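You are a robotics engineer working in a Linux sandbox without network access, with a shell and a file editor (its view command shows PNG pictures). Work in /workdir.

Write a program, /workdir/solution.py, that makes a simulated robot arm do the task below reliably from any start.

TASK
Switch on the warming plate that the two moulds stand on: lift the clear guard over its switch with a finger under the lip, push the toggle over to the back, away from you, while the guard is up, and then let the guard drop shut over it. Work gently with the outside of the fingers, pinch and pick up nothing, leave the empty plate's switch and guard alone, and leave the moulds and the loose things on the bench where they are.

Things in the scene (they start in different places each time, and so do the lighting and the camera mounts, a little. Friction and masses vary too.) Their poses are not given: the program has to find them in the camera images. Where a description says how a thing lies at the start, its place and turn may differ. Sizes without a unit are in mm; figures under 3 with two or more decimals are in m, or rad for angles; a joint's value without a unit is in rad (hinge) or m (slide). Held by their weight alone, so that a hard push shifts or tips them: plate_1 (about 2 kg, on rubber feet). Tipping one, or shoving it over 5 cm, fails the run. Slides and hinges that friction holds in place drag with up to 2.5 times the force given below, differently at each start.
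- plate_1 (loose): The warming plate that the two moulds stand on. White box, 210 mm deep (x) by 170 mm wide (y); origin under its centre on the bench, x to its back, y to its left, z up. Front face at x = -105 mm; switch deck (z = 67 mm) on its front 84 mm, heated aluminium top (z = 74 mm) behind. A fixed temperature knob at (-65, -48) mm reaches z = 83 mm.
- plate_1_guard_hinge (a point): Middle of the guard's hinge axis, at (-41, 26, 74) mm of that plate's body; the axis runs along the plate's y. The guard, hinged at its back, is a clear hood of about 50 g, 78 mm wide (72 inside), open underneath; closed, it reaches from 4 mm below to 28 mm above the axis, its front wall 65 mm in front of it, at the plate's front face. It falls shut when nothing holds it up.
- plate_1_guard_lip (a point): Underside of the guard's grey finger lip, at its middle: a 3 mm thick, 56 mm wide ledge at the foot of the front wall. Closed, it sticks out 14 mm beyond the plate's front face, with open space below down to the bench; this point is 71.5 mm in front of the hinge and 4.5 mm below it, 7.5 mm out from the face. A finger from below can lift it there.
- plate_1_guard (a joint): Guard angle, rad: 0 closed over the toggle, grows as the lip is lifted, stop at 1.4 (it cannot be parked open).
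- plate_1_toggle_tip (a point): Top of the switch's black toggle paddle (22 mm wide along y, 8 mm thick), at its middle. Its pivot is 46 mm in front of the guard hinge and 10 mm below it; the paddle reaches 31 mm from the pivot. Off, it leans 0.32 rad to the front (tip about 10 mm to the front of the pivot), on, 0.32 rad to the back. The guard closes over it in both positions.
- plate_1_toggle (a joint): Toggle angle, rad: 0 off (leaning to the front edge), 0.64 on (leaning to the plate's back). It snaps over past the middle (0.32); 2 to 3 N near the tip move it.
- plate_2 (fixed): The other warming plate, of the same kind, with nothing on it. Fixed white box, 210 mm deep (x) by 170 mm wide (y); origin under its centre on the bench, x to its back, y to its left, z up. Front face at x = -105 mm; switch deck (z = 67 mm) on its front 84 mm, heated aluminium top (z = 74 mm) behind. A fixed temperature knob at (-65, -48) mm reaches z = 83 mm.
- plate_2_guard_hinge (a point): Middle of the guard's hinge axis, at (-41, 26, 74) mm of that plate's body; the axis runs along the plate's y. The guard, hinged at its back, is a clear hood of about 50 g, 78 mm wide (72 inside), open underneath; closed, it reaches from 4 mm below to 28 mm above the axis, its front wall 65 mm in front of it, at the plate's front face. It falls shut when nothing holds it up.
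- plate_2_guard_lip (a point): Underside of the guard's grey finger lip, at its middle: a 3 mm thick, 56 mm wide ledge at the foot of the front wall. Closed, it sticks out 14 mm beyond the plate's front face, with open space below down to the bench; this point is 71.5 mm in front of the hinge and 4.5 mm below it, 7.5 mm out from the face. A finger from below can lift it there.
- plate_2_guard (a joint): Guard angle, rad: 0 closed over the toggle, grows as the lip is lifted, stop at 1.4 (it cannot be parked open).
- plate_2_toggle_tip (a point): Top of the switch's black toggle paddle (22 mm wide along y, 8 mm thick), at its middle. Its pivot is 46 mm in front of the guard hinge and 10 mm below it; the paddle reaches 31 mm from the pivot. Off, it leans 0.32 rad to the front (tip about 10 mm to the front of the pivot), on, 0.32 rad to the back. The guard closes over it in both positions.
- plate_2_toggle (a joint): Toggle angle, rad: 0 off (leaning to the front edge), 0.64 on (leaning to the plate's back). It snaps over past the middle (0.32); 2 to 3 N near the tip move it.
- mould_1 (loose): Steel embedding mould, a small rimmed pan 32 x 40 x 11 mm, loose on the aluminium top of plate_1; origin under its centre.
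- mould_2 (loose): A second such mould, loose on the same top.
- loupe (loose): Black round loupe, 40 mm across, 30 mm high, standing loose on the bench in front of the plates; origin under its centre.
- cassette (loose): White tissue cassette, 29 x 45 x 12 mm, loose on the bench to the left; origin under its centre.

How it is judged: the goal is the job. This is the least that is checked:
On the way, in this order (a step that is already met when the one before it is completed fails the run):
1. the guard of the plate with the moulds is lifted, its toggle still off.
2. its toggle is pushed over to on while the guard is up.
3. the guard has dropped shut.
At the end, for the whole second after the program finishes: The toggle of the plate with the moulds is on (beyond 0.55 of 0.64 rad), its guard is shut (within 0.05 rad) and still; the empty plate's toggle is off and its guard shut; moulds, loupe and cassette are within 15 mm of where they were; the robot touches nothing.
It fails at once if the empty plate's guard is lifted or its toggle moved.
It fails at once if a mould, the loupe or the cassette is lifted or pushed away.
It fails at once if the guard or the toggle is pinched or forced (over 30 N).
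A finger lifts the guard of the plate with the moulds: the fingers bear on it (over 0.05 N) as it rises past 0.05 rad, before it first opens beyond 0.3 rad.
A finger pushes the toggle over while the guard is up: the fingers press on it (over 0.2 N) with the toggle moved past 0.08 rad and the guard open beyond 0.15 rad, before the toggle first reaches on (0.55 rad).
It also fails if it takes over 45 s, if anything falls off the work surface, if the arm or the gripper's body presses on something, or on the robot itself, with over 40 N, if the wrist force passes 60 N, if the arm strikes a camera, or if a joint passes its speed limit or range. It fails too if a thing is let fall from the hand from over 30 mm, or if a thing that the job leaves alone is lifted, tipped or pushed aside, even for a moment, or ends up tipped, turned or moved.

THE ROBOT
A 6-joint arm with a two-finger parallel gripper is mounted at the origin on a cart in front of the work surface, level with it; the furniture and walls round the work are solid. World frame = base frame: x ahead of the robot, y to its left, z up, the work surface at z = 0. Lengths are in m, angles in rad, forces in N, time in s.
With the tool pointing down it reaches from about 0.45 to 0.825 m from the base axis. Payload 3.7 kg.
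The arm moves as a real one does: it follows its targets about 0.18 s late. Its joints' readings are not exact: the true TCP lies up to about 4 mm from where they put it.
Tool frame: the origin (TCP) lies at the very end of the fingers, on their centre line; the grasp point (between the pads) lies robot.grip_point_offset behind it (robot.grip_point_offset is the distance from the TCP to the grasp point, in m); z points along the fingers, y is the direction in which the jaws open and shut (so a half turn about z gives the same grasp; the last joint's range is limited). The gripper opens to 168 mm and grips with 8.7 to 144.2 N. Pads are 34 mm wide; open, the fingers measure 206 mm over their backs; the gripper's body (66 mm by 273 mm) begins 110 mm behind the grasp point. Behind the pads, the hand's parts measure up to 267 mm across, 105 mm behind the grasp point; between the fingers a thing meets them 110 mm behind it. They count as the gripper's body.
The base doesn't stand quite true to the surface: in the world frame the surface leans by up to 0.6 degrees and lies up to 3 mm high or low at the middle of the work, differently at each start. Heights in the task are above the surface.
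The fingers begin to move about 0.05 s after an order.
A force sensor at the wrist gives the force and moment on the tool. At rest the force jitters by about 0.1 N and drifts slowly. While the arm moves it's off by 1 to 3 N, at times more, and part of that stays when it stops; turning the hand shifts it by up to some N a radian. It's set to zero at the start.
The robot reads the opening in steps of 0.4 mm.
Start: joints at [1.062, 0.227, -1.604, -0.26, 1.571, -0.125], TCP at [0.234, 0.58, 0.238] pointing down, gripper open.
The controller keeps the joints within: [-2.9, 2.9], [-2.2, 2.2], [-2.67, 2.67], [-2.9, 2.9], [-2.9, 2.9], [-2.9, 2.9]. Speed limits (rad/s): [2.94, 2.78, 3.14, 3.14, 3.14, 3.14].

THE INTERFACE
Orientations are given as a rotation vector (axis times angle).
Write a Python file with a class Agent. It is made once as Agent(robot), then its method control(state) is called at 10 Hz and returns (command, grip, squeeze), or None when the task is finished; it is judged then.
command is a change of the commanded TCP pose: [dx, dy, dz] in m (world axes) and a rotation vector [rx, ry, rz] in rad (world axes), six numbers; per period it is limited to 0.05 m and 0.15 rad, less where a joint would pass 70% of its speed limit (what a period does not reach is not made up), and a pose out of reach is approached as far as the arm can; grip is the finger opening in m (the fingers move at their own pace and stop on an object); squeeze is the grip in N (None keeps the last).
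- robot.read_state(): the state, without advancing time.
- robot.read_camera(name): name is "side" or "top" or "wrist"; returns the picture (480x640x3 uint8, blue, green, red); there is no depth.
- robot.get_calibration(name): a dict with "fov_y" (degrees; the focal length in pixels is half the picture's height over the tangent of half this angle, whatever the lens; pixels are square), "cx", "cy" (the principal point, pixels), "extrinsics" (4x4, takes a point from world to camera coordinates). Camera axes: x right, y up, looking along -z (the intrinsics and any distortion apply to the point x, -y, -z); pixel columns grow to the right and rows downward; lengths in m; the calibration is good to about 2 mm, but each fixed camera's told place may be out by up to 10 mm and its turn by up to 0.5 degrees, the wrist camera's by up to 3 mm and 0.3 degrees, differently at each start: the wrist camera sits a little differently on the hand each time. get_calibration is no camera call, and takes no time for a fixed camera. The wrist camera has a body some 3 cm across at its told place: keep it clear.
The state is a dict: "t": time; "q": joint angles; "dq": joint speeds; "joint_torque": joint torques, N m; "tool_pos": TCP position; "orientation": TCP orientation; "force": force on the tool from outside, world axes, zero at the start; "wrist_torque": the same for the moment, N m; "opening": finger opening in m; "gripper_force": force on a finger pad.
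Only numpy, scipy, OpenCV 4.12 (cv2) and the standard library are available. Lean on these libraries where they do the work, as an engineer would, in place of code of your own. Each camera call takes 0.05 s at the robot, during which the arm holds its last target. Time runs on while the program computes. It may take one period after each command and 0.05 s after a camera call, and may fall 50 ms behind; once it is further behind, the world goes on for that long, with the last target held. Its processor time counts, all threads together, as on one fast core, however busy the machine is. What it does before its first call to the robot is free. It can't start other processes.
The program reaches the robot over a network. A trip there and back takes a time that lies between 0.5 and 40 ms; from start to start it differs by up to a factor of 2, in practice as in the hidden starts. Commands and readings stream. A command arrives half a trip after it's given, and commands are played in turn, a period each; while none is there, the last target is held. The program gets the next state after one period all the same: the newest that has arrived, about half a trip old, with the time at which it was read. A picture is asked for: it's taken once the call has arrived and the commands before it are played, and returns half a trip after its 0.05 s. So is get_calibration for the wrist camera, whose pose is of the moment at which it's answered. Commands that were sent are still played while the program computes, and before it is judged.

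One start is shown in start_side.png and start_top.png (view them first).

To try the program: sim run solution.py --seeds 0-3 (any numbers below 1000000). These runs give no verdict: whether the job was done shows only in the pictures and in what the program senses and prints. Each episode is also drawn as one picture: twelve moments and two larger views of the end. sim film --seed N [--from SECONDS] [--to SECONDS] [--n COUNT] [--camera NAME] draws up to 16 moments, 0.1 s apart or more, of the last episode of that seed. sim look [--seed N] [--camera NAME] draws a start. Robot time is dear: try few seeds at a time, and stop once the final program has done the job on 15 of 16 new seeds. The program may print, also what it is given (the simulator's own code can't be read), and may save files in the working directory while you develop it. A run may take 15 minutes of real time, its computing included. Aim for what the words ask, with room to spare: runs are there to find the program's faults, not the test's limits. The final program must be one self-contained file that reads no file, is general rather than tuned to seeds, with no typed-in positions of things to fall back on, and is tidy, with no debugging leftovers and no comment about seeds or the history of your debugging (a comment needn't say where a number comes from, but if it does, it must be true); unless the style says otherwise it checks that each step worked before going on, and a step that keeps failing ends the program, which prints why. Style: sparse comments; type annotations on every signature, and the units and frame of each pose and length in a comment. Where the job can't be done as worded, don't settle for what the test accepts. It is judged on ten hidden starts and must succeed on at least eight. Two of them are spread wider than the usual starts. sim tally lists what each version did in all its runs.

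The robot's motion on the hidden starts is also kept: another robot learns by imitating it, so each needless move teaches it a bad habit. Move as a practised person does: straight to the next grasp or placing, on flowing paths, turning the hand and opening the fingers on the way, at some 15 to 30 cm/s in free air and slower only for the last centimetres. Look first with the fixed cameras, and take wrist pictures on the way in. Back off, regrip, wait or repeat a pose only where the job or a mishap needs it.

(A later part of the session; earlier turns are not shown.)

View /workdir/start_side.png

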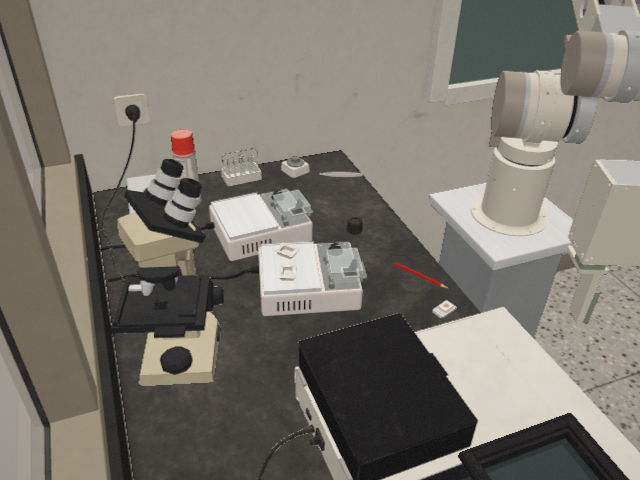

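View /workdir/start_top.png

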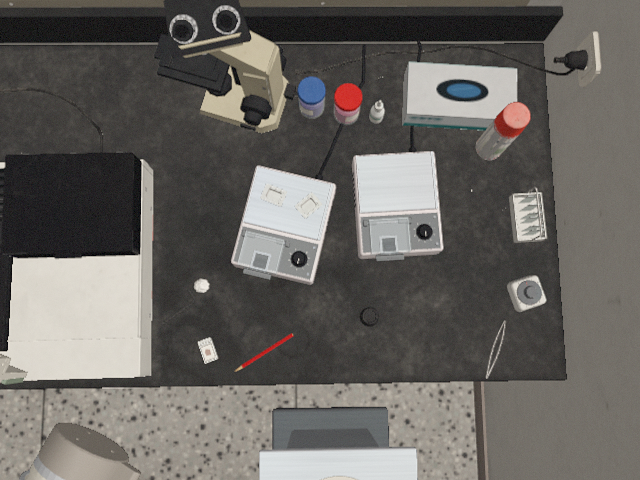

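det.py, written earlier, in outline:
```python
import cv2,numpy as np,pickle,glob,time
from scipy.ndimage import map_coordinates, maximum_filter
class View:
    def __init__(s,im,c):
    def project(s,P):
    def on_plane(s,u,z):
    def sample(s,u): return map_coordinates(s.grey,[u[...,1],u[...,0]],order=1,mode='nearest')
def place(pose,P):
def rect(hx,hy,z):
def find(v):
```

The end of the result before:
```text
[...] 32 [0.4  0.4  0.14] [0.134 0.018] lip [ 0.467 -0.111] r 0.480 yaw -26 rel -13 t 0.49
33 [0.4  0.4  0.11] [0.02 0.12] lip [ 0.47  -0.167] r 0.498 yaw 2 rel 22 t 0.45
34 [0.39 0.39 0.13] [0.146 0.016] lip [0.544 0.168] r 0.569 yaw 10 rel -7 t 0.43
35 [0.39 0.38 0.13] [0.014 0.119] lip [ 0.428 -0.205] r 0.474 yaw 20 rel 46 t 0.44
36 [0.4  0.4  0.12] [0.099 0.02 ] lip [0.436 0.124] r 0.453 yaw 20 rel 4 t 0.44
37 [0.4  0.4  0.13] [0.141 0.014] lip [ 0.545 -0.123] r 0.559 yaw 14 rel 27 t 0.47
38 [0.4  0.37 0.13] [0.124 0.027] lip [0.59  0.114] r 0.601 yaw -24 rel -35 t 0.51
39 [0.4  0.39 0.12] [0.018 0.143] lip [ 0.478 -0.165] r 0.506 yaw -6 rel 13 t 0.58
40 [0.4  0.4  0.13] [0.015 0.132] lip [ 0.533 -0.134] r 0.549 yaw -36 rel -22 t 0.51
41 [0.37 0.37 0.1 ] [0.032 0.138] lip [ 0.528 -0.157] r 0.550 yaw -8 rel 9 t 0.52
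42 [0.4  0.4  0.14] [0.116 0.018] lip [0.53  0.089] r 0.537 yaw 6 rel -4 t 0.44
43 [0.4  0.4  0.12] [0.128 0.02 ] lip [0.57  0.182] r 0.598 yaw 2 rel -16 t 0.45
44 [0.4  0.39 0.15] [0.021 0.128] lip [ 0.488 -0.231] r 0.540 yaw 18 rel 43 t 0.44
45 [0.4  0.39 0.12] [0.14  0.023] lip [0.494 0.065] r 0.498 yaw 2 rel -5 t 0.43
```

```bash
cd /workdir; cat > kin.py <<'E'
import numpy as np
from scipy.spatial.transform import Rotation as Ro
H,A2,A3,D5,D4,D6=.3096,.3346,.3257,.2298,.078,.3136
def ik(p,R):
    z=R[:,2];W=p-D6*z;rho=np.hypot(*W[:2])
    q1=np.arctan2(W[1],W[0])-np.arcsin(D4/rho);rd=np.array([np.cos(q1),np.sin(q1),0]);l=np.array([-rd[1],rd[0],0])
    a=np.cross(z,l);a/=np.linalg.norm(a)
    q5=np.arccos(z@l);J=W-D5*a;u,v=J@rd,J[2]-H;d=np.hypot(u,v)
    q3=-np.arccos(np.clip((d*d-A2**2-A3**2)/(2*A2*A3),-1,1))
    q2=np.arctan2(u,v)-np.arctan2(A3*np.sin(-q3),A2+A3*np.cos(q3))
    q4=np.arctan2(a@rd,a[2])-q2+q3
    q6=np.arctan2(-a@R[:,1],a@R[:,0])
    return np.array([q1,q2,q3,q4,q5,q6]),u,J[2],d
if __name__=='__main__':
    import pickle
    log,pics=pickle.load(open('data/p1.pkl','rb'))
    for s in log[::15]: print(s['q'].round(3),ik(s['tool_pos'],Ro.from_rotvec(s['orientation']).as_matrix())[0].round(3))
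    from det import place
    P=np.load('data/poses.npy')[:,0]
    print(list(range(-50,51,10)))
    for k,p in enumerate(P):
        row=[]
        for b in np.radians(range(-50,51,10)):
            best=-99
            for t in range(-10,46):
                tr=np.radians(t);u=np.array([np.sin(tr),0,-np.cos(tr)]);n=np.array([np.cos(tr),0,np.sin(tr)]);y=np.array([0,1,0.])
                z=np.cos(b)*u+np.sin(b)*y;e=np.cross(n,z);Rp=Ro.from_euler('z',p[3]).as_matrix();R=Rp@np.c_[e,n,z]
                e=e*-np.sign(e[2]) ; ok=True
                for C in ([-.125,.026,.055],[-.125,.026,.085]):
                    q,ru,jz,d=ik(place(p,C-.0185*n-.015*e),R)
                    ok&=d>.168 and ru>.135 and abs(q[3])<2.8
                if ok: best=t
            row.append(best)
        print(k,row)
E
python3 kin.py
```

```text
[ 1.062  0.227 -1.604 -0.26   1.571 -0.125] [ 1.062  0.228 -1.602 -0.259  1.571 -0.125]
[ 0.621  0.073 -1.573 -0.176  1.578 -0.08 ] [ 0.621  0.074 -1.571 -0.175  1.564 -0.08 ]
[ 0.226 -0.033 -2.216 -1.066  1.532 -0.003] [ 0.226 -0.033 -2.214 -1.065  1.609 -0.003]
[ 0.055  0.507 -2.392 -2.137  1.532  0.04 ] [ 0.055  0.506 -2.392 -2.135  1.61   0.04 ]
[-0.182  0.657 -2.409 -2.3    2.008 -0.273] [-0.182  0.656 -2.409 -2.298  1.133 -0.273]
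[-50, -40, -30, -20, -10, 0, 10, 20, 30, 40, 50]
0 [45, 45, 45, 45, 45, 45, 45, 40, 35, 34, 35]
1 [27, 45, 45, 45, 45, 45, 45, 45, 45, 45, 45]
2 [25, 19, 7, 8, 11, 14, 19, 30, 45, 45, 45]
3 [45, 45, 45, 45, 45, 45, 45, 42, 41, 43, 45]
4 [-99, -99, -99, -99, -2, 7, 23, 45, 45, 45, 45]
5 [17, 3, 3, 5, 8, 11, 16, 26, 45, 45, 45]
6 [45, 45, 42, 33, 17, 16, 16, 17, 21, 30, 45]
7 [45, 45, 45, 45, 45, 45, 45, 39, 37, 37, 41]
8 [45, 31, 18, 11, 6, 4, 3, 3, 4, 7, 15]
9 [31, 22, 9, 9, 11, 13, 16, 25, 43, 45, 45]
10 [-99, -99, -99, -4, 8, 21, 45, 45, 45, 45, 45]
11 [45, 45, 45, 45, 42, 38, 35, 20, 20, 22, 29]
12 [12, 7, 4, 3, 4, 5, 7, 12, 19, 37, 45]
13 [40, 33, 26, 14, 14, 16, 18, 24, 36, 45, 45]
14 [7, 8, 0, 5, 13, 21, 35, 45, 45, 45, 45]
15 [-5, 9, 24, 43, 45, 45, 45, 45, 45, 45, 45]
16 [4, 1, 1, 3, 6, 9, 13, 22, 45, 45, 45]
17 [45, 45, 45, 41, 34, 19, 18, 17, 20, 25, 38]
18 [32, 31, 33, 38, 45, 45, 45, 45, 45, 45, 45]
19 [45, 45, 45, 42, 38, 34, 21, 21, 23, 29, 45]
20 [45, 45, 45, 45, 45, 45, 39, 33, 15, 12, 12]
21 [45, 45, 45, 45, 45, 45, 45, 42, 35, 31, 30]
22 [45, 45, 45, 39, 35, 22, 21, 22, 27, 36, 45]
23 [23, 7, 6, 6, 7, 9, 12, 19, 31, 45, 45]
24 [45, 45, 43, 35, 19, 17, 17, 19, 23, 31, 45]
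25 [45, 45, 45, 45, 45, 45, 43, 7, -1, -7, -99]
26 [20, 12, 8, 6, 5, 6, 7, 11, 17, 30, 45]
27 [45, 45, 45, 45, 41, 40, 40, 43, 45, 45, 45]
28 [45, 45, 45, 45, 45, 45, 45, 38, 31, 28, 27]
29 [45, 45, 45, 45, 45, 45, 41, 38, 39, 43, 45]
30 [45, 45, 45, 45, 23, 17, 12, 8, 5, 4, 6]
31 [45, 24, 14, 8, 5, 4, 3, 4, 6, 11, 22]
32 [45, 45, 26, 17, 11, 9, 7, 6, 7, 10, 18]
33 [28, 20, 8, 9, 11, 14, 18, 27, 45, 45, 45]
34 [45, 45, 45, 45, 42, 40, 40, 42, 45, 45, 45]
35 [-9, -99, -10, -3, 6, 15, 32, 45, 45, 45, 45]
36 [19, 11, 6, 4, 3, 4, 5, 8, 14, 24, 45]
37 [31, 30, 31, 35, 43, 45, 45, 45, 45, 45, 45]
38 [45, 45, 45, 45, 45, 45, 45, 43, 38, 35, 36]
39 [42, 33, 15, 13, 13, 14, 16, 22, 33, 45, 45]
40 [45, 45, 45, 45, 45, 42, 38, 35, 30, 20, 32]
41 [45, 45, 39, 37, 37, 38, 28, 32, 45, 45, 45]
42 [45, 45, 45, 41, 37, 23, 21, 22, 25, 32, 45]
43 [45, 45, 45, 45, 45, 45, 44, 43, 45, 45, 45]
44 [11, 18, 26, 36, 45, 45, 45, 45, 45, 45, 45]
45 [45, 45, 39, 18, 14, 12, 11, 12, 15, 20, 35]
```

```bash
cd /workdir; cat > an1.py <<'E'
import numpy as np,pickle
from scipy.spatial.transform import Rotation as Ro
np.set_printoptions(precision=4,suppress=True,linewidth=150)
log,pics=pickle.load(open('data/p1.pkl','rb'))
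for p in pics:
    T=np.eye(4);T[:3,:3]=Ro.from_rotvec(p['st']['orientation']).as_matrix();T[:3,3]=p['st']['tool_pos']
    print(np.linalg.inv(p['wrist'][1]['extrinsics']@T)[:3].ravel())
for s in log: print(round(s['t'],3),s['tool_pos'],s['force'].round(2),round(s['opening'],3))
E
python3 an1.py
```

```text
[ 0.0006  0.961   0.2765  0.0952  1.     -0.0005 -0.0003 -0.0117 -0.0002  0.2765 -0.961  -0.2202]
[ 0.0001  0.961   0.2764  0.0949  1.      0.     -0.0004 -0.0114 -0.0004  0.2764 -0.961  -0.22  ]
[ 0.0011  0.961   0.2765  0.0948  1.     -0.001  -0.0005 -0.0118 -0.0002  0.2765 -0.961  -0.2199]
[ 0.0001  0.9608  0.2772  0.0949  1.     -0.0004  0.0011 -0.0111  0.0011  0.2772 -0.9608 -0.2198]
0.0 [0.2339 0.5794 0.238 ] [0. 0. 0.] 0.168
0.092 [0.2342 0.5792 0.2381] [-1.83  0.96 -0.89] 0.166
0.192 [0.2407 0.5747 0.2407] [-2.9   3.08 -1.26] 0.154
0.292 [0.2558 0.5637 0.2475] [-0.3   0.19 -1.08] 0.138
0.392 [0.2744 0.5509 0.2566] [-1.74 -0.14  1.6 ] 0.123
0.492 [0.2926 0.5377 0.2648] [0.46 0.54 0.67] 0.107
0.592 [0.3106 0.5244 0.2723] [-1.38  0.43 -1.27] 0.101
0.692 [0.3286 0.511  0.2799] [-0.86  0.77  0.33] 0.1
0.792 [0.3463 0.4971 0.2866] [-0.45  0.48 -1.23] 0.1
0.892 [0.3642 0.4835 0.2939] [-0.07 -0.89 -1.72] 0.1
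0.992 [0.3822 0.4702 0.3017] [ 0.5   0.42 -0.66] 0.1
1.092 [0.4002 0.4569 0.3094] [ 0.36 -0.12  0.08] 0.1
1.192 [0.4181 0.4436 0.317 ] [ 1.12 -0.3  -0.14] 0.1
1.292 [0.4358 0.4304 0.3247] [ 1.01 -2.2   0.72] 0.1
1.392 [0.447  0.4218 0.3298] [ 2.87 -1.29  0.62] 0.1
1.492 [0.4494 0.4201 0.3306] [ 1.57 -0.85  0.24] 0.1
1.592 [0.4493 0.4204 0.3303] [ 0.82 -0.14  0.13] 0.1
1.692 [0.4494 0.4206 0.3302] [ 0.96 -0.21 -0.21] 0.1
2.017 [0.4499 0.4205 0.3304] [0.12 1.61 0.77] 0.098
2.117 [0.4544 0.414  0.3273] [-0.3   2.    1.31] 0.086
2.217 [0.4629 0.3976 0.3228] [-0.67 -0.71  0.11] 0.07
2.317 [0.4734 0.3783 0.3194] [0.4  1.07 2.36] 0.055
2.417 [0.4841 0.3585 0.3152] [ 1.51 -0.2   0.65] 0.039
2.517 [0.4948 0.3385 0.3102] [ 0.26 -1.06  0.07] 0.024
2.617 [0.5054 0.3186 0.3052] [ 1.08 -0.84  0.23] 0.008
2.717 [0.5162 0.2986 0.3002] [ 1.67  1.19 -0.95] 0.001
2.817 [0.5269 0.2786 0.2952] [ 1.56 -0.33  0.73] 0.0
2.917 [0.5376 0.2586 0.2906] [ 2.66 -0.8   0.29] 0.0
3.017 [0.5484 0.2387 0.2863] [ 0.53 -3.46  2.45] 0.0
3.117 [0.5591 0.2187 0.2814] [ 1.94 -0.92  0.27] 0.0
3.217 [0.5698 0.1984 0.2764] [ 0.84 -2.58  1.89] 0.0
3.317 [0.5806 0.1781 0.2714] [ 2.52 -3.44  1.01] 0.0
3.417 [0.5913 0.1581 0.2664] [-0.2  -1.95  1.91] 0.0
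3.517 [0.6019 0.138  0.2614] [ 2.11 -0.87  0.08] 0.0
3.617 [0.6121 0.1182 0.2558] [ 1.53 -3.68  0.5 ] 0.0
3.717 [0.6171 0.1049 0.2484] [ 1.85 -4.12 -1.18] 0.0
3.817 [0.619  0.1012 0.2481] [ 2.61 -2.66  0.33] 0.0
3.917 [0.62   0.1013 0.2511] [ 1.53 -1.43  1.03] 0.0
4.017 [0.6202 0.1013 0.252 ] [ 0.97 -1.25  1.32] 0.0
4.333 [0.6203 0.1007 0.252 ] [ 1.71 -1.69  0.26] 0.0
4.433 [0.6215 0.1007 0.2543] [ 1.53 -1.41  2.97] 0.0
4.533 [0.6216 0.1003 0.2512] [ 1.88 -1.17  1.43] 0.0
4.633 [0.6215 0.1    0.2463] [ 1.76 -1.56  1.09] 0.0
4.733 [0.6214 0.1    0.2424] [ 1.69 -2.23  1.96] 0.0
4.833 [0.6215 0.1001 0.2391] [ 1.33 -1.89  1.32] 0.0
4.933 [0.6215 0.1001 0.236 ] [ 1.7  -0.9   1.88] 0.0
5.033 [0.6209 0.1    0.2321] [ 1.39 -2.1   1.41] 0.0
5.133 [0.6208 0.1    0.2289] [-0.02 -2.17  0.87] 0.0
5.233 [0.6208 0.1    0.2258] [ 1.35 -2.41  1.88] 0.0
5.333 [0.6207 0.1    0.222 ] [ 0.33 -1.77  2.1 ] 0.0
5.433 [0.6197 0.1    0.2154] [ 0.61 -2.14 -0.47] 0.0
5.533 [0.6194 0.0999 0.2161] [ 0.92 -2.16  1.12] 0.0
5.633 [0.62   0.1    0.2205] [ 0.16 -1.4   2.28] 0.0
5.733 [0.6202 0.1001 0.2222] [ 1.39 -2.2   2.44] 0.0
6.058 [0.6202 0.1008 0.2214] [ 0.75 -1.6   2.88] 0.002
6.158 [0.62   0.1043 0.2185] [-0.09  0.24  1.35] 0.015
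6.258 [0.6202 0.1035 0.2178] [-0.31 -1.78  1.77] 0.027
6.358 [0.6208 0.1016 0.2186] [ 0.64 -2.03  2.14] 0.03
6.458 [0.6212 0.1006 0.2189] [ 0.44 -1.71  1.69] 0.03
6.558 [0.6213 0.1002 0.2188] [-0.74 -2.54  1.64] 0.03
6.658 [0.6213 0.1    0.2186] [ 1.78 -1.08  1.91] 0.03
6.758 [0.6214 0.0999 0.2185] [ 0.14 -1.51  2.12] 0.03
6.858 [0.6209 0.1    0.2178] [ 0.75 -1.3   2.44] 0.03
6.958 [0.6208 0.1    0.2176] [-0.04 -1.61  2.08] 0.03
7.058 [0.6211 0.0995 0.2187] [ 1.47 -1.85  0.42] 0.03
7.158 [0.6219 0.0986 0.2242] [ 1.78 -1.26  4.69] 0.03
7.258 [0.6212 0.0992 0.2239] [ 0.94 -1.    1.83] 0.03
7.358 [0.6202 0.1002 0.221 ] [ 0.94 -1.2   1.38] 0.03
7.458 [0.6198 0.1007 0.2198] [ 0.84 -1.12  1.43] 0.03
```

```bash
cd /workdir; cat > plan.py <<'E'
import numpy as np
from scipy.spatial.transform import Rotation as Ro
from det import place
H,A2,A3,D5,D4,D6=.3096,.3346,.3257,.2298,.078,.3136
def ik(p,R):
    z=R[...,2];W=p-D6*z
    q1=np.arctan2(W[...,1],W[...,0])-np.arcsin(D4/np.hypot(W[...,0],W[...,1]))
    rd=np.stack([np.cos(q1),np.sin(q1),0*q1],-1);l=np.cross([0,0,1],rd);dot=lambda a,b:(a*b).sum(-1)
    a=np.cross(z,l);a/=np.linalg.norm(a,axis=-1,keepdims=True)
    J=W-D5*a;u,v=dot(J,rd),J[...,2]-H
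    q3=-np.arccos(np.clip((u*u+v*v-A2**2-A3**2)/(2*A2*A3),-1,1))
    q2=np.arctan2(u,v)-np.arctan2(A3*np.sin(-q3),A2+A3*np.cos(q3))
    return np.stack([q1,q2,q3,np.arctan2(dot(a,rd),a[...,2])-q2+q3,np.arccos(-dot(z,l)),np.arctan2(-dot(a,R[...,1]),dot(a,R[...,0]))],-1),u,np.hypot(u,v)
def hand(t,b):
    n=np.stack([np.cos(t),0*t,np.sin(t)],-1);u=np.stack([np.sin(t),0*t,-np.cos(t)],-1)
    z=np.cos(b)[...,None]*u+np.sin(b)[...,None]*[0,1,0]
    return np.stack([np.cross(n,z),n,z],-1),np.stack([-.015*np.clip(b/.3,-1,1),0*b+.0185,0*b],-1)
BODY=np.array([[x,y,z] for x in (-.033,.033) for y in np.linspace(-.137,.137,9) for z in (-.121,-.19,-.26)]+[[.11,0,-.205]])
def plan(p,o):
    t,b=[a.ravel() for a in np.meshgrid(np.radians(np.arange(14,33,2)),np.radians(np.arange(-50,51,2.5)))]
    Rl,c=hand(t,b);R=Ro.from_euler('z',p[3]).as_matrix()@Rl;off=np.einsum('nij,nj->ni',R,c)
    zlow=.0695-.0105/np.tan(t);M=[]
    for C in (np.stack([0*t-.112,0*t+.026,zlow],-1),np.array([-.13,.026,.085])):
        tcp=place(p,C)-off;q,u,d=ik(tcp,R);B=tcp[:,None]+np.einsum('nij,kj->nki',R,BODY)
        L=place(np.r_[0,0,0,-o[3]],B-o[:3])
        M.append([u-.135,d-.163,(2.85-abs(q[:,3]))*.1,B[...,2].min(1)-.045,np.maximum(.34-B[...,1],B[...,2]-.18).min(1),B[...,1].min(1)+.44,
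          np.max([abs(L[...,0])-.13,abs(L[...,1])-.095,L[...,2]-.108],0).min(1)])
    M=np.min(M,0);m=M.min(0)
    cost=-np.degrees(t)+.15*np.degrees(abs(b))+3000*np.maximum(.005-m,0)
    k=np.argmin(cost);return t[k],b[k],M[:,k]
if __name__=='__main__':
    np.set_printoptions(precision=0,suppress=True)
    for k,(p,o) in enumerate(np.load('data/poses.npy')):
        t,b,m=plan(p,o);t2,b2,m2=plan(o,p);print(k,np.degrees([t,b]),m*1000,'|',np.degrees([t2,b2]),m2*1000)
E
python3 plan.py
```

```text
0 [32.  0.] [ 86.  69.  76.  28.  16. 656. 181.] | [32.  0.] [ 76.  48. 122.  28. 393. 143. 179.]
1 [32.  0.] [196. 168. 163.  28. 486.  35. 183.] | [32.  0.] [ 57.  49.  53.  28.  94. 521. 180.]
2 [32. 22.] [ 38.  15. 162.  14. 473. 141. 118.] | [32. -5.] [ 10.   6.  37.  25. 169. 420.  95.]
3 [32.  0.] [ 85.  72.  68.  28.  93. 505. 167.] | [32.  0.] [ 64.  52.  63.  28. 384. 235. 109.]
4 [32. 12.] [ 32.  12. 190.  21. 457.  91. 116.] | [30. 35.] [ 28.   6. 168.   5. 214. 325.  44.]
5 [32. 25.] [ 38.  19. 176.  12. 510. 117. 328.] | [32. 28.] [ 94. 108.  37.   9.   9. 572. 260.]
6 [ 32. -25.] [  7.   9.  38.  12.  73. 520. 210.] | [32.  0.] [ 60.  38.  83.  28. 411. 190. 109.]
7 [32.  0.] [ 75.  61.  68.  28. 230. 298.  19.] | [ 32. -30.] [  8.  27.  22.   7. 112. 469. 129.]
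8 [ 14. -25.] [ 30.   6. 133.  44.   8. 584. 213.] | [30. 35.] [ 32.   8. 162.   5. 484. 119. 173.]
9 [32. 28.] [ 42.  20. 171.   9. 465. 154. 194.] | [32.  0.] [ 51.  41.  56.  28.  46. 575. 190.]
10 [32.  5.] [ 41.  17. 164.  25. 437.  91. 238.] | [32.  0.] [ 96.  78.  81.  28.   9. 656. 153.]
11 [32.  0.] [ 14.  10.  37.  28. 119. 506.  92.] | [32.  0.] [ 12.   5.  41.  28. 252. 284.  38.]
12 [28. 35.] [ 20.   5. 188.  10. 411. 212. 123.] | [32.  0.] [ 47.  40.  50.  28.  68. 538.  98.]
13 [32. 28.] [ 32.   6. 149.   9. 450. 178. 150.] | [32. -2.] [ 11.   5.  39.  27.  62. 571. 188.]
14 [32.  7.] [ 32.   6. 139.  24. 492.  99. 148.] | [ 30. -30.] [ 33.   5. 131.  12.  29. 568. 232.]
15 [32.  0.] [ 80.  54. 149.  28. 427.  87. 142.] | [ 32. -18.] [ 16.   6.  51.  19.  28. 576. 150.]
16 [32. 28.] [ 38.  21. 185.   9. 484. 135. 203.] | [32.  0.] [ 40.  27.  58.  28. 135. 426.  85.]
17 [ 32. -15.] [  9.   5.  39.  20.  60. 543. 132.] | [32. 18.] [ 31.   8. 156.  19. 405. 170. 102.]
18 [32.  0.] [ 52.  30.  80.  28. 405. 197. 138.] | [ 32. -10.] [  6.   8.  30.  23.  87. 513. 198.]
19 [32. -5.] [  7.   5.  33.  25. 245. 352.  17.] | [22. 45.] [ 19.   6. 202.   8. 262. 316.  35.]
20 [32.  0.] [ 36.  24.  55.  28.  59. 543. 139.] | [ 28. -38.] [ 24.   4.  85.   7. 207. 369.  31.]
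21 [32.  7.] [ 79.  67.  64.  24.   8. 652. 279.] | [28. 38.] [ 22.   6. 189.   7. 473. 133. 316.]
22 [ 32. -12.] [  7.   8.  31.  21. 311. 273.  86.] | [32.  0.] [ 35.  26.  50.  28.  77. 531. 153.]
23 [32. 30.] [ 29.   9. 175.   7. 436. 181. 278.] | [24. 42.] [104. 129.  34.   8.   6. 551. 136.]
24 [ 32. -22.] [  6.   9.  35.  14. 239. 353. 114.] | [32.  0.] [109.  95.  74.  28.  37. 633. 178.]
25 [32.  0.] [ 32.  11.  69.  28.  27. 577. 174.] | [32. 18.] [ 31.  13. 191.  19. 468. 108. 174.]
26 [26. 38.] [ 27.  11. 188.  11. 261. 297.  38.] | [ 32. -18.] [  6.   8.  32.  19. 250. 344.  28.]
27 [32.  0.] [ 30.  25.  44.  28. 128. 493. 114.] | [32.  0.] [ 29.  23.  45.  28. 332. 271.  74.]
28 [32.  0.] [ 77.  58.  80.  28.  32. 581. 208.] | [32.  0.] [ 27.  11.  61.  28. 383. 238. 135.]
29 [32.  0.] [ 52.  42.  54.  28. 103. 505. 167.] | [32. 18.] [ 38.  15. 159.  19. 495. 114. 170.]
30 [ 32. -18.] [ 31.   7.  86.  19.  37. 559. 135.] | [ 32. -22.] [ 15.   6.  51.  14. 245. 323.  35.]
31 [ 24. -42.] [ 40.  13. 141.   8. 150. 421.  43.] | [32.  0.] [ 50.  42.  52.  28.  69. 568.  88.]
32 [ 22. -28.] [ 33.   5. 116.  32. 221. 314.   5.] | [ 32. -18.] [ 42.  14. 123.  19.  30. 528. 118.]
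33 [32. 25.] [ 40.  17. 166.  12. 485. 137. 185.] | [ 32. -10.] [  5.   6.  31.  23.  71. 529. 193.]
34 [32.  0.] [ 34.  29.  45.  28.  85. 526. 225.] | [32.  0.] [ 47.  28.  73.  28. 423. 198. 157.]
35 [32. 10.] [ 37.  15. 169.  23. 514.  73. 150.] | [32.  0.] [ 29.  18.  53.  28. 224. 370.  92.]
36 [26. 40.] [ 21.   8. 196.   8. 236. 312.  67.] | [32. 15.] [ 36.   8. 115.  20. 409. 196.  98.]
37 [32.  0.] [ 35.  14.  73.  28. 387. 215. 109.] | [ 28. -35.] [ 34.   7. 121.  10.  11. 594. 231.]
38 [32.  0.] [103.  85.  83.  28.  69. 508.  79.] | [32.  2.] [ 43.  18. 184.  27. 505.  28. 208.]
39 [32. 30.] [ 34.   9. 157.   7. 482. 132. 147.] | [32.  0.] [ 40.  33.  48.  28. 139. 480. 147.]
40 [32.  0.] [ 30.  22.  47.  28. 278. 258.  92.] | [32.  0.] [ 74.  57.  73.  28.  37. 598. 172.]
41 [32. -2.] [ 11.   6.  39.  27. 362. 248. 185.] | [32. 28.] [ 66.  85.  27.   9.   5. 581. 218.]
42 [32. -7.] [  6.   6.  32.  24. 134. 483. 109.] | [ 30. -32.] [  9.   8.  45.   9. 273. 308.  48.]
43 [32.  0.] [ 71.  61.  60.  28.  52. 579. 214.] | [32.  0.] [ 64.  42.  85.  28. 416. 186. 144.]
44 [32.  0.] [ 50.  22. 110.  28. 505.  89. 213.] | [32.  0.] [ 49.  23.  93.  28. 192. 309.  79.]
45 [ 30. -35.] [ 27.   9.  82.   5.  82. 527. 185.] | [32. 15.] [ 40.  15. 150.  20. 480. 122. 105.]
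```

```bash
cd /workdir; cat > probe2.py <<'E'
import sys; sys.path.insert(0,'/workdir')
import numpy as np, cv2, pickle, time
from scipy.spatial.transform import Rotation as Ro
from det import *
from plan import *
class Agent:
    def __init__(s, robot):
        s.r=robot; s.log=[]; s.pics=[]; s.g=None
    def snap(s,cams=('wrist',)):
        d={c:(s.r.read_camera(c), s.r.get_calibration(c)) for c in cams}; d['st']=s.r.read_state(); s.pics.append(d)
    def run(s):
        s.snap(('top','side','wrist'))
        v=View(*s.pics[0]['top']);o=[x[1] for x in find(v)[:2]]
        o.sort(key=lambda p:-clutter(v,p));pl=o[0];t,b,m=plan(*o);print(np.degrees([t,b]),pl);s.pl=pl
        p=s.st['tool_pos'].copy(); R=Ro.from_rotvec(s.st['orientation'])
        for C,tt,bb,n in [((-.10,.026,.24),.6*t,.6*b,26),((-.125,.026,.17),.8*t,.8*b,8),((-.14,.026,.115),t,b,8),((-.145,.026,.075),t,b,6),((-.12,.026,.15),.2,-.4,14),((-.12,.026,.15),.2,.45,14)]:
            Rl,c=hand(np.array(tt),np.array(bb));Q=Ro.from_euler('z',pl[3])*Ro.from_matrix(Rl)
            P=place(pl,np.array(C))-Q.apply(c); w=np.diff(.5-.5*np.cos(np.linspace(0,np.pi,n+1)))
            dr=(Q*R.inv()).as_rotvec()
            for k in w: yield np.r_[P-p,dr]*k,0.,10
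            for i in range(4): yield np.zeros(6),0.,10
            p,R=P,Q; s.snap(('wrist','side'))
            print(np.round(s.st['q'],3),np.round(s.st['tool_pos']-P,4),np.round(s.st['force'],2))
    def control(s, st):
        s.st=st; s.log.append(st)
        if s.g is None: s.g=s.run()
        c=next(s.g,None)
        if c is None: pickle.dump((s.log,s.pics,s.pl),open(f'/workdir/data/p2_{time.time_ns()}.pkl','wb'))
        return c
E
python3 - <<'E'
import re
s=open('/workdir/probe2.py').read()
d=open('/workdir/det.py').read().split("if __name__")[0];p=open('/workdir/plan.py').read().split("if __name__")[0].replace('from det import place','')
open('/workdir/probe2.py','w').write(s.replace('from det import *',d).replace('from plan import *',p))
E
sim run probe2.py --seeds 2; sim run probe2.py --seeds 6
python3 -c "
import cv2,numpy as np,pickle,glob
rows=[]
for f in sorted(glob.glob('data/p2_*')):
    log,pics,pl=pickle.load(open(f,'rb'))
    im=[p['wrist'][0] for p in pics[1:]]
    rows+=[np.hstack(im[:3]),np.hstack(im[3:])]
cv2.imwrite('m.png',np.vstack(rows))"
```

View /workdir/m.png

```text
seed 2: ran (12.72 s, 0.24 s of it while the program computed)
  peaks (forces smoothed over 0.04 s; joint_speed as a share of its limit): {'wrist_N': 1.45, 'joint_speed': 0.58}
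  printed:
    [32. 25.] [ 5.67424667e-01 -1.85544587e-01  6.93889390e-17  6.98131701e-02]
    [-0.785 -0.364 -2.25  -0.331  1.994 -2.468] [0.0004 0.0012 0.0017] [0.44 0.   0.23]
    [-0.924 -0.32  -2.46  -0.491  2.126 -2.669] [0.0007 0.0006 0.0016] [0.55 0.18 0.21]
    [-1.041 -0.164 -2.554 -0.606  2.237 -2.884] [0.0006 0.0004 0.0016] [-0.01  0.29  0.49]
    [-1.054 -0.    -2.609 -0.815  2.235 -2.899] [0.0006 0.0002 0.0016] [-0.52  0.09  0.16]
    [-0.421 -0.027 -2.606 -1.351  1.32  -2.062] [ 0.014  -0.0143  0.008 ] [ 0.15 -0.23 -0.26]
    [-0.82  -0.036 -2.069 -0.189  1.993 -2.572] [ 0.0146 -0.0135  0.0086] [-0.22  0.03  0.17]
seed 2 drawn, picture: /workdir/pics/film_3_2.png
1 run
seed 6: ran (12.64 s, 0.27 s of it while the program computed)
  peaks (forces smoothed over 0.04 s; joint_speed as a share of its limit): {'wrist_N': 1.48, 'joint_speed': 0.44}
  printed:
    [26. 40.] [5.89592767e-01 9.57688841e-02 6.93889390e-17 2.44346095e-01]
    [-0.272 -0.378 -2.281 -0.346  2.067 -2.143] [-0.0001  0.0011  0.0011] [-0.97  0.14  0.66]
    [-0.413 -0.336 -2.491 -0.477  2.22  -2.372] [0.0006 0.0007 0.0016] [-1.39 -0.12  1.09]
    [-0.53  -0.167 -2.565 -0.531  2.339 -2.635] [0.0006 0.0005 0.0016] [-1.32  0.39  0.99]
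    [-0.54  -0.003 -2.623 -0.744  2.337 -2.647] [0.0007 0.0003 0.0016] [-1.62 -0.12  1.22]
    [ 0.222 -0.084 -2.484 -1.019  1.191 -1.586] [ 0.018  -0.0073  0.0081] [-0.86 -0.68 -0.51]
    [-0.293 -0.171 -2.321 -0.477  2.055 -2.186] [ 0.0181 -0.006   0.0084] [-1.32 -0.24  0.9 ]
seed 6 drawn, picture: /workdir/pics/film_4_6.png
1 run
```

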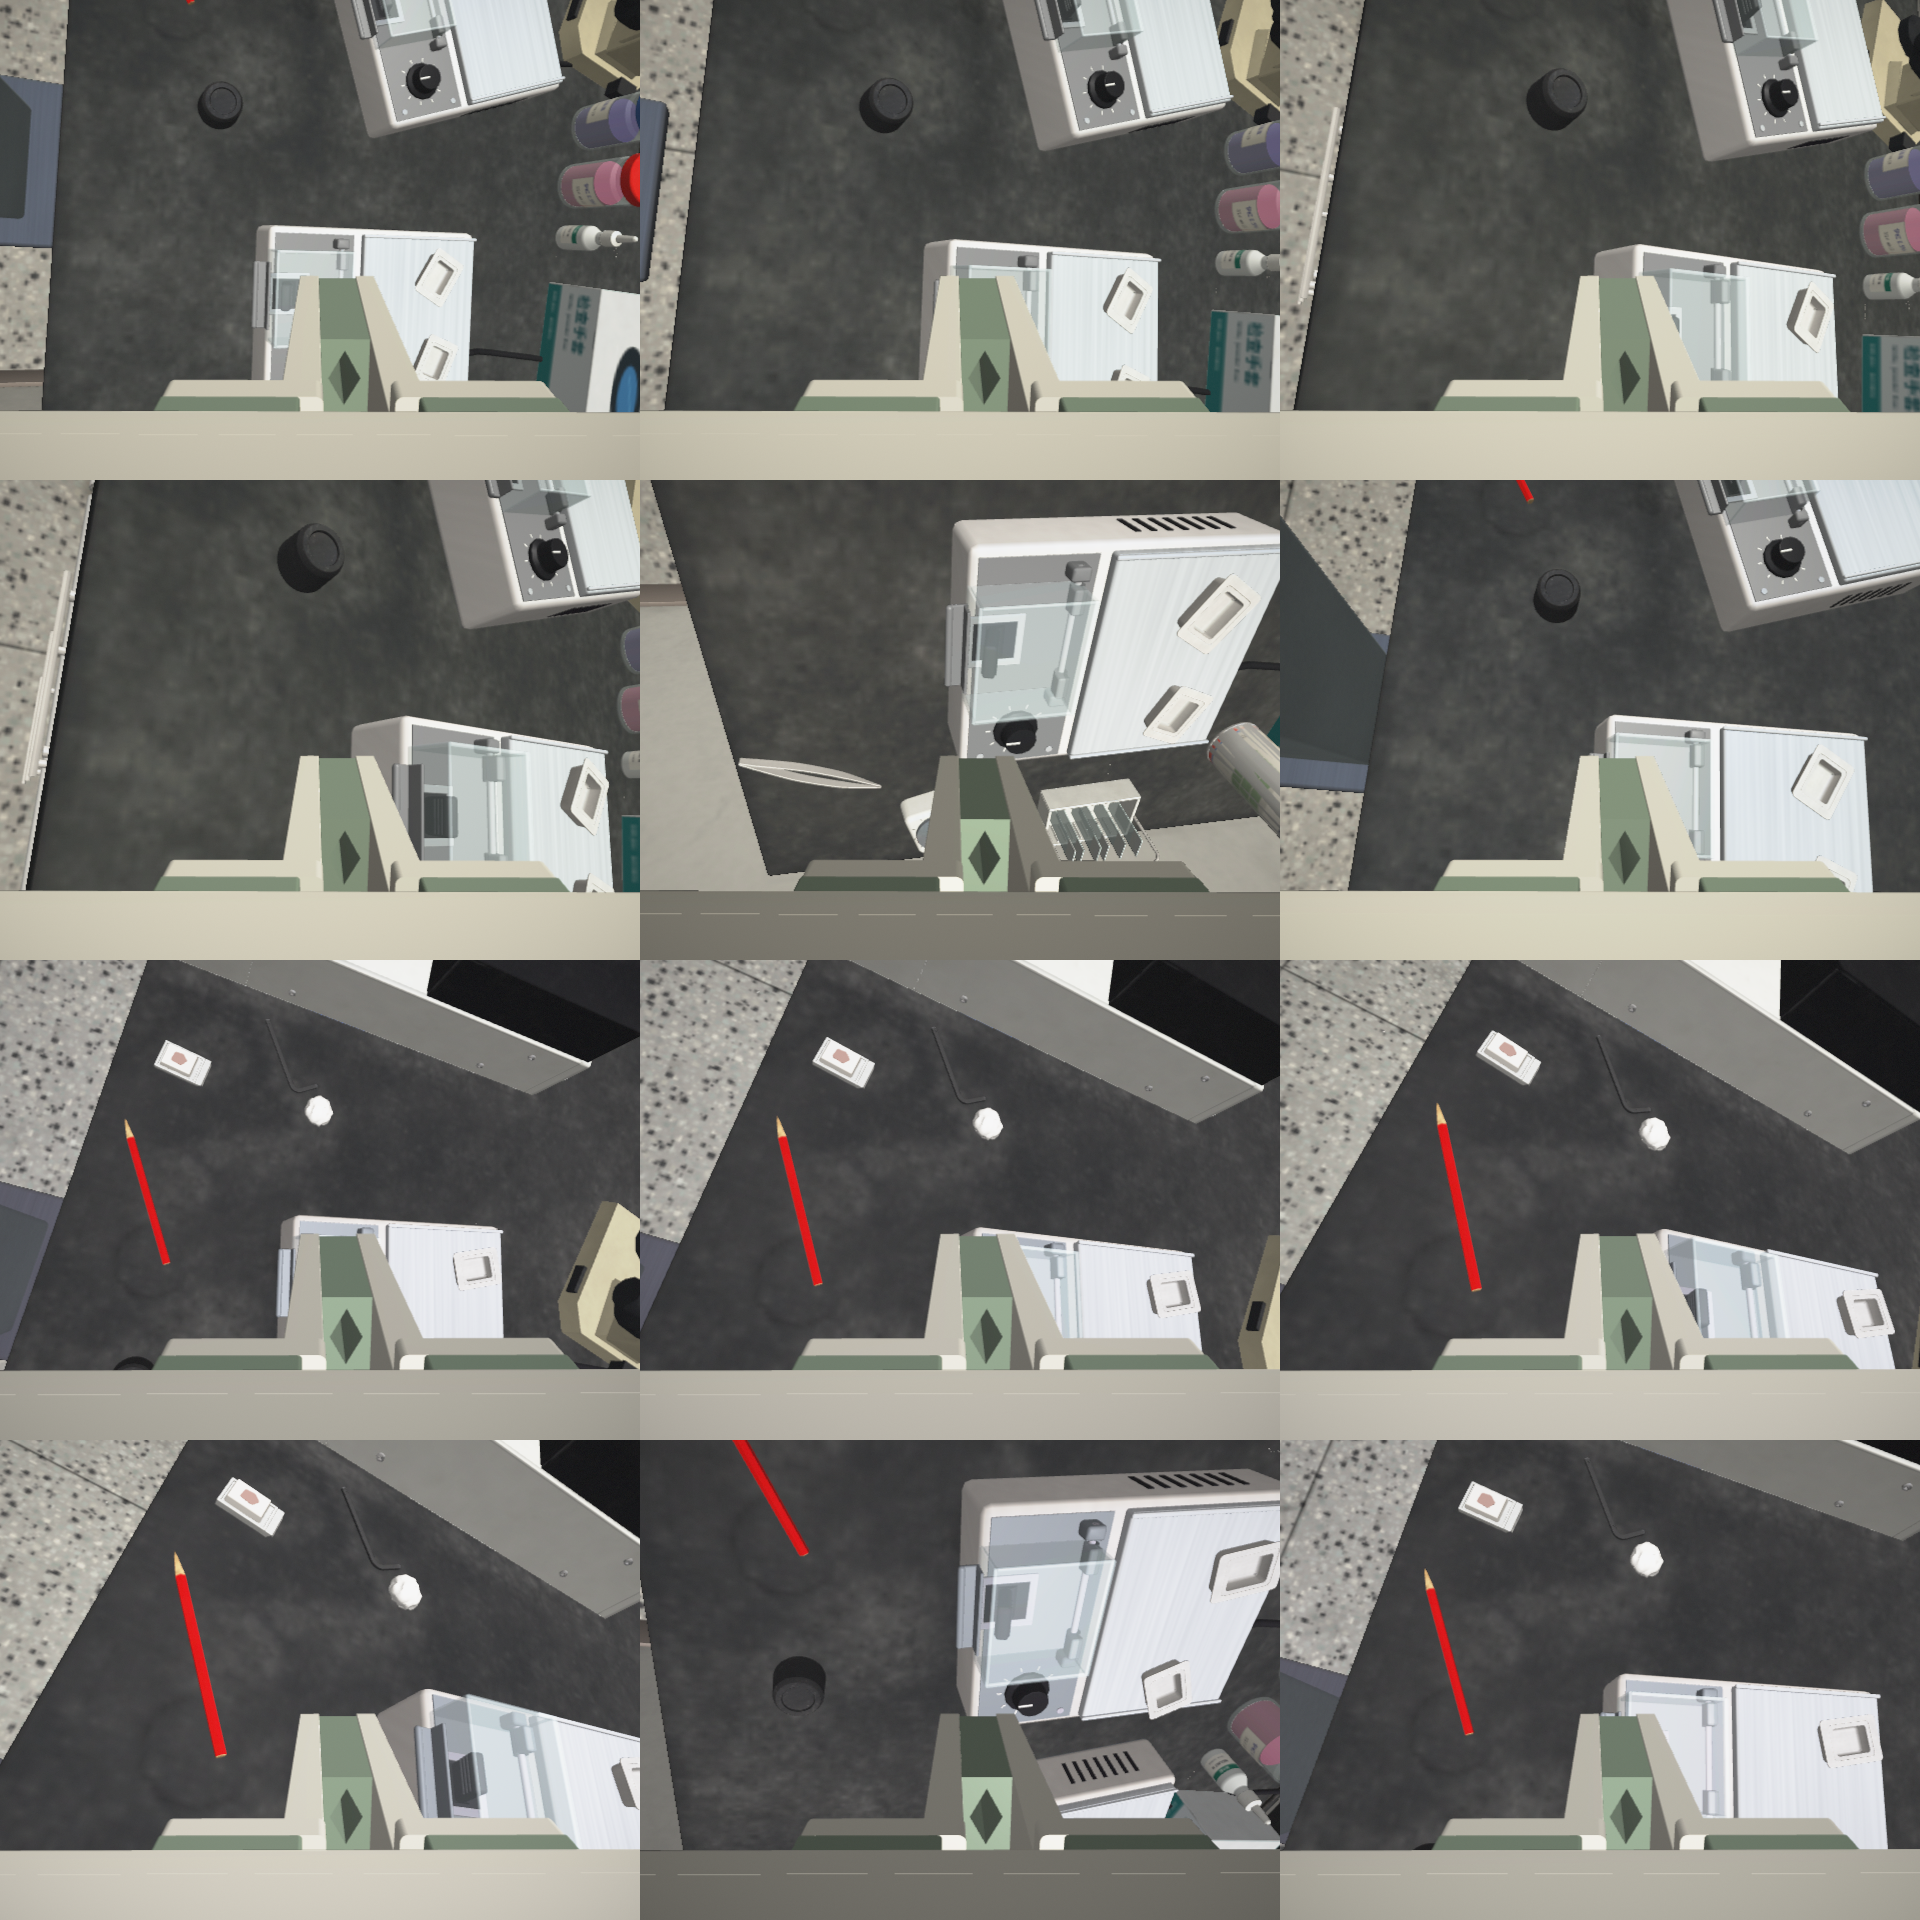

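```bash
cd /workdir; python3 -c "
import cv2,numpy as np,pickle,glob
rows=[]
for f in sorted(glob.glob('data/p2_*')):
    log,pics,pl=pickle.load(open(f,'rb'))
    rows.append(cv2.resize(pics[5]['wrist'][0][20:300,280:600],None,fx=3,fy=3,interpolation=cv2.INTER_CUBIC))
cv2.imwrite('m.png',np.hstack(rows))"
```

View /workdir/m.png

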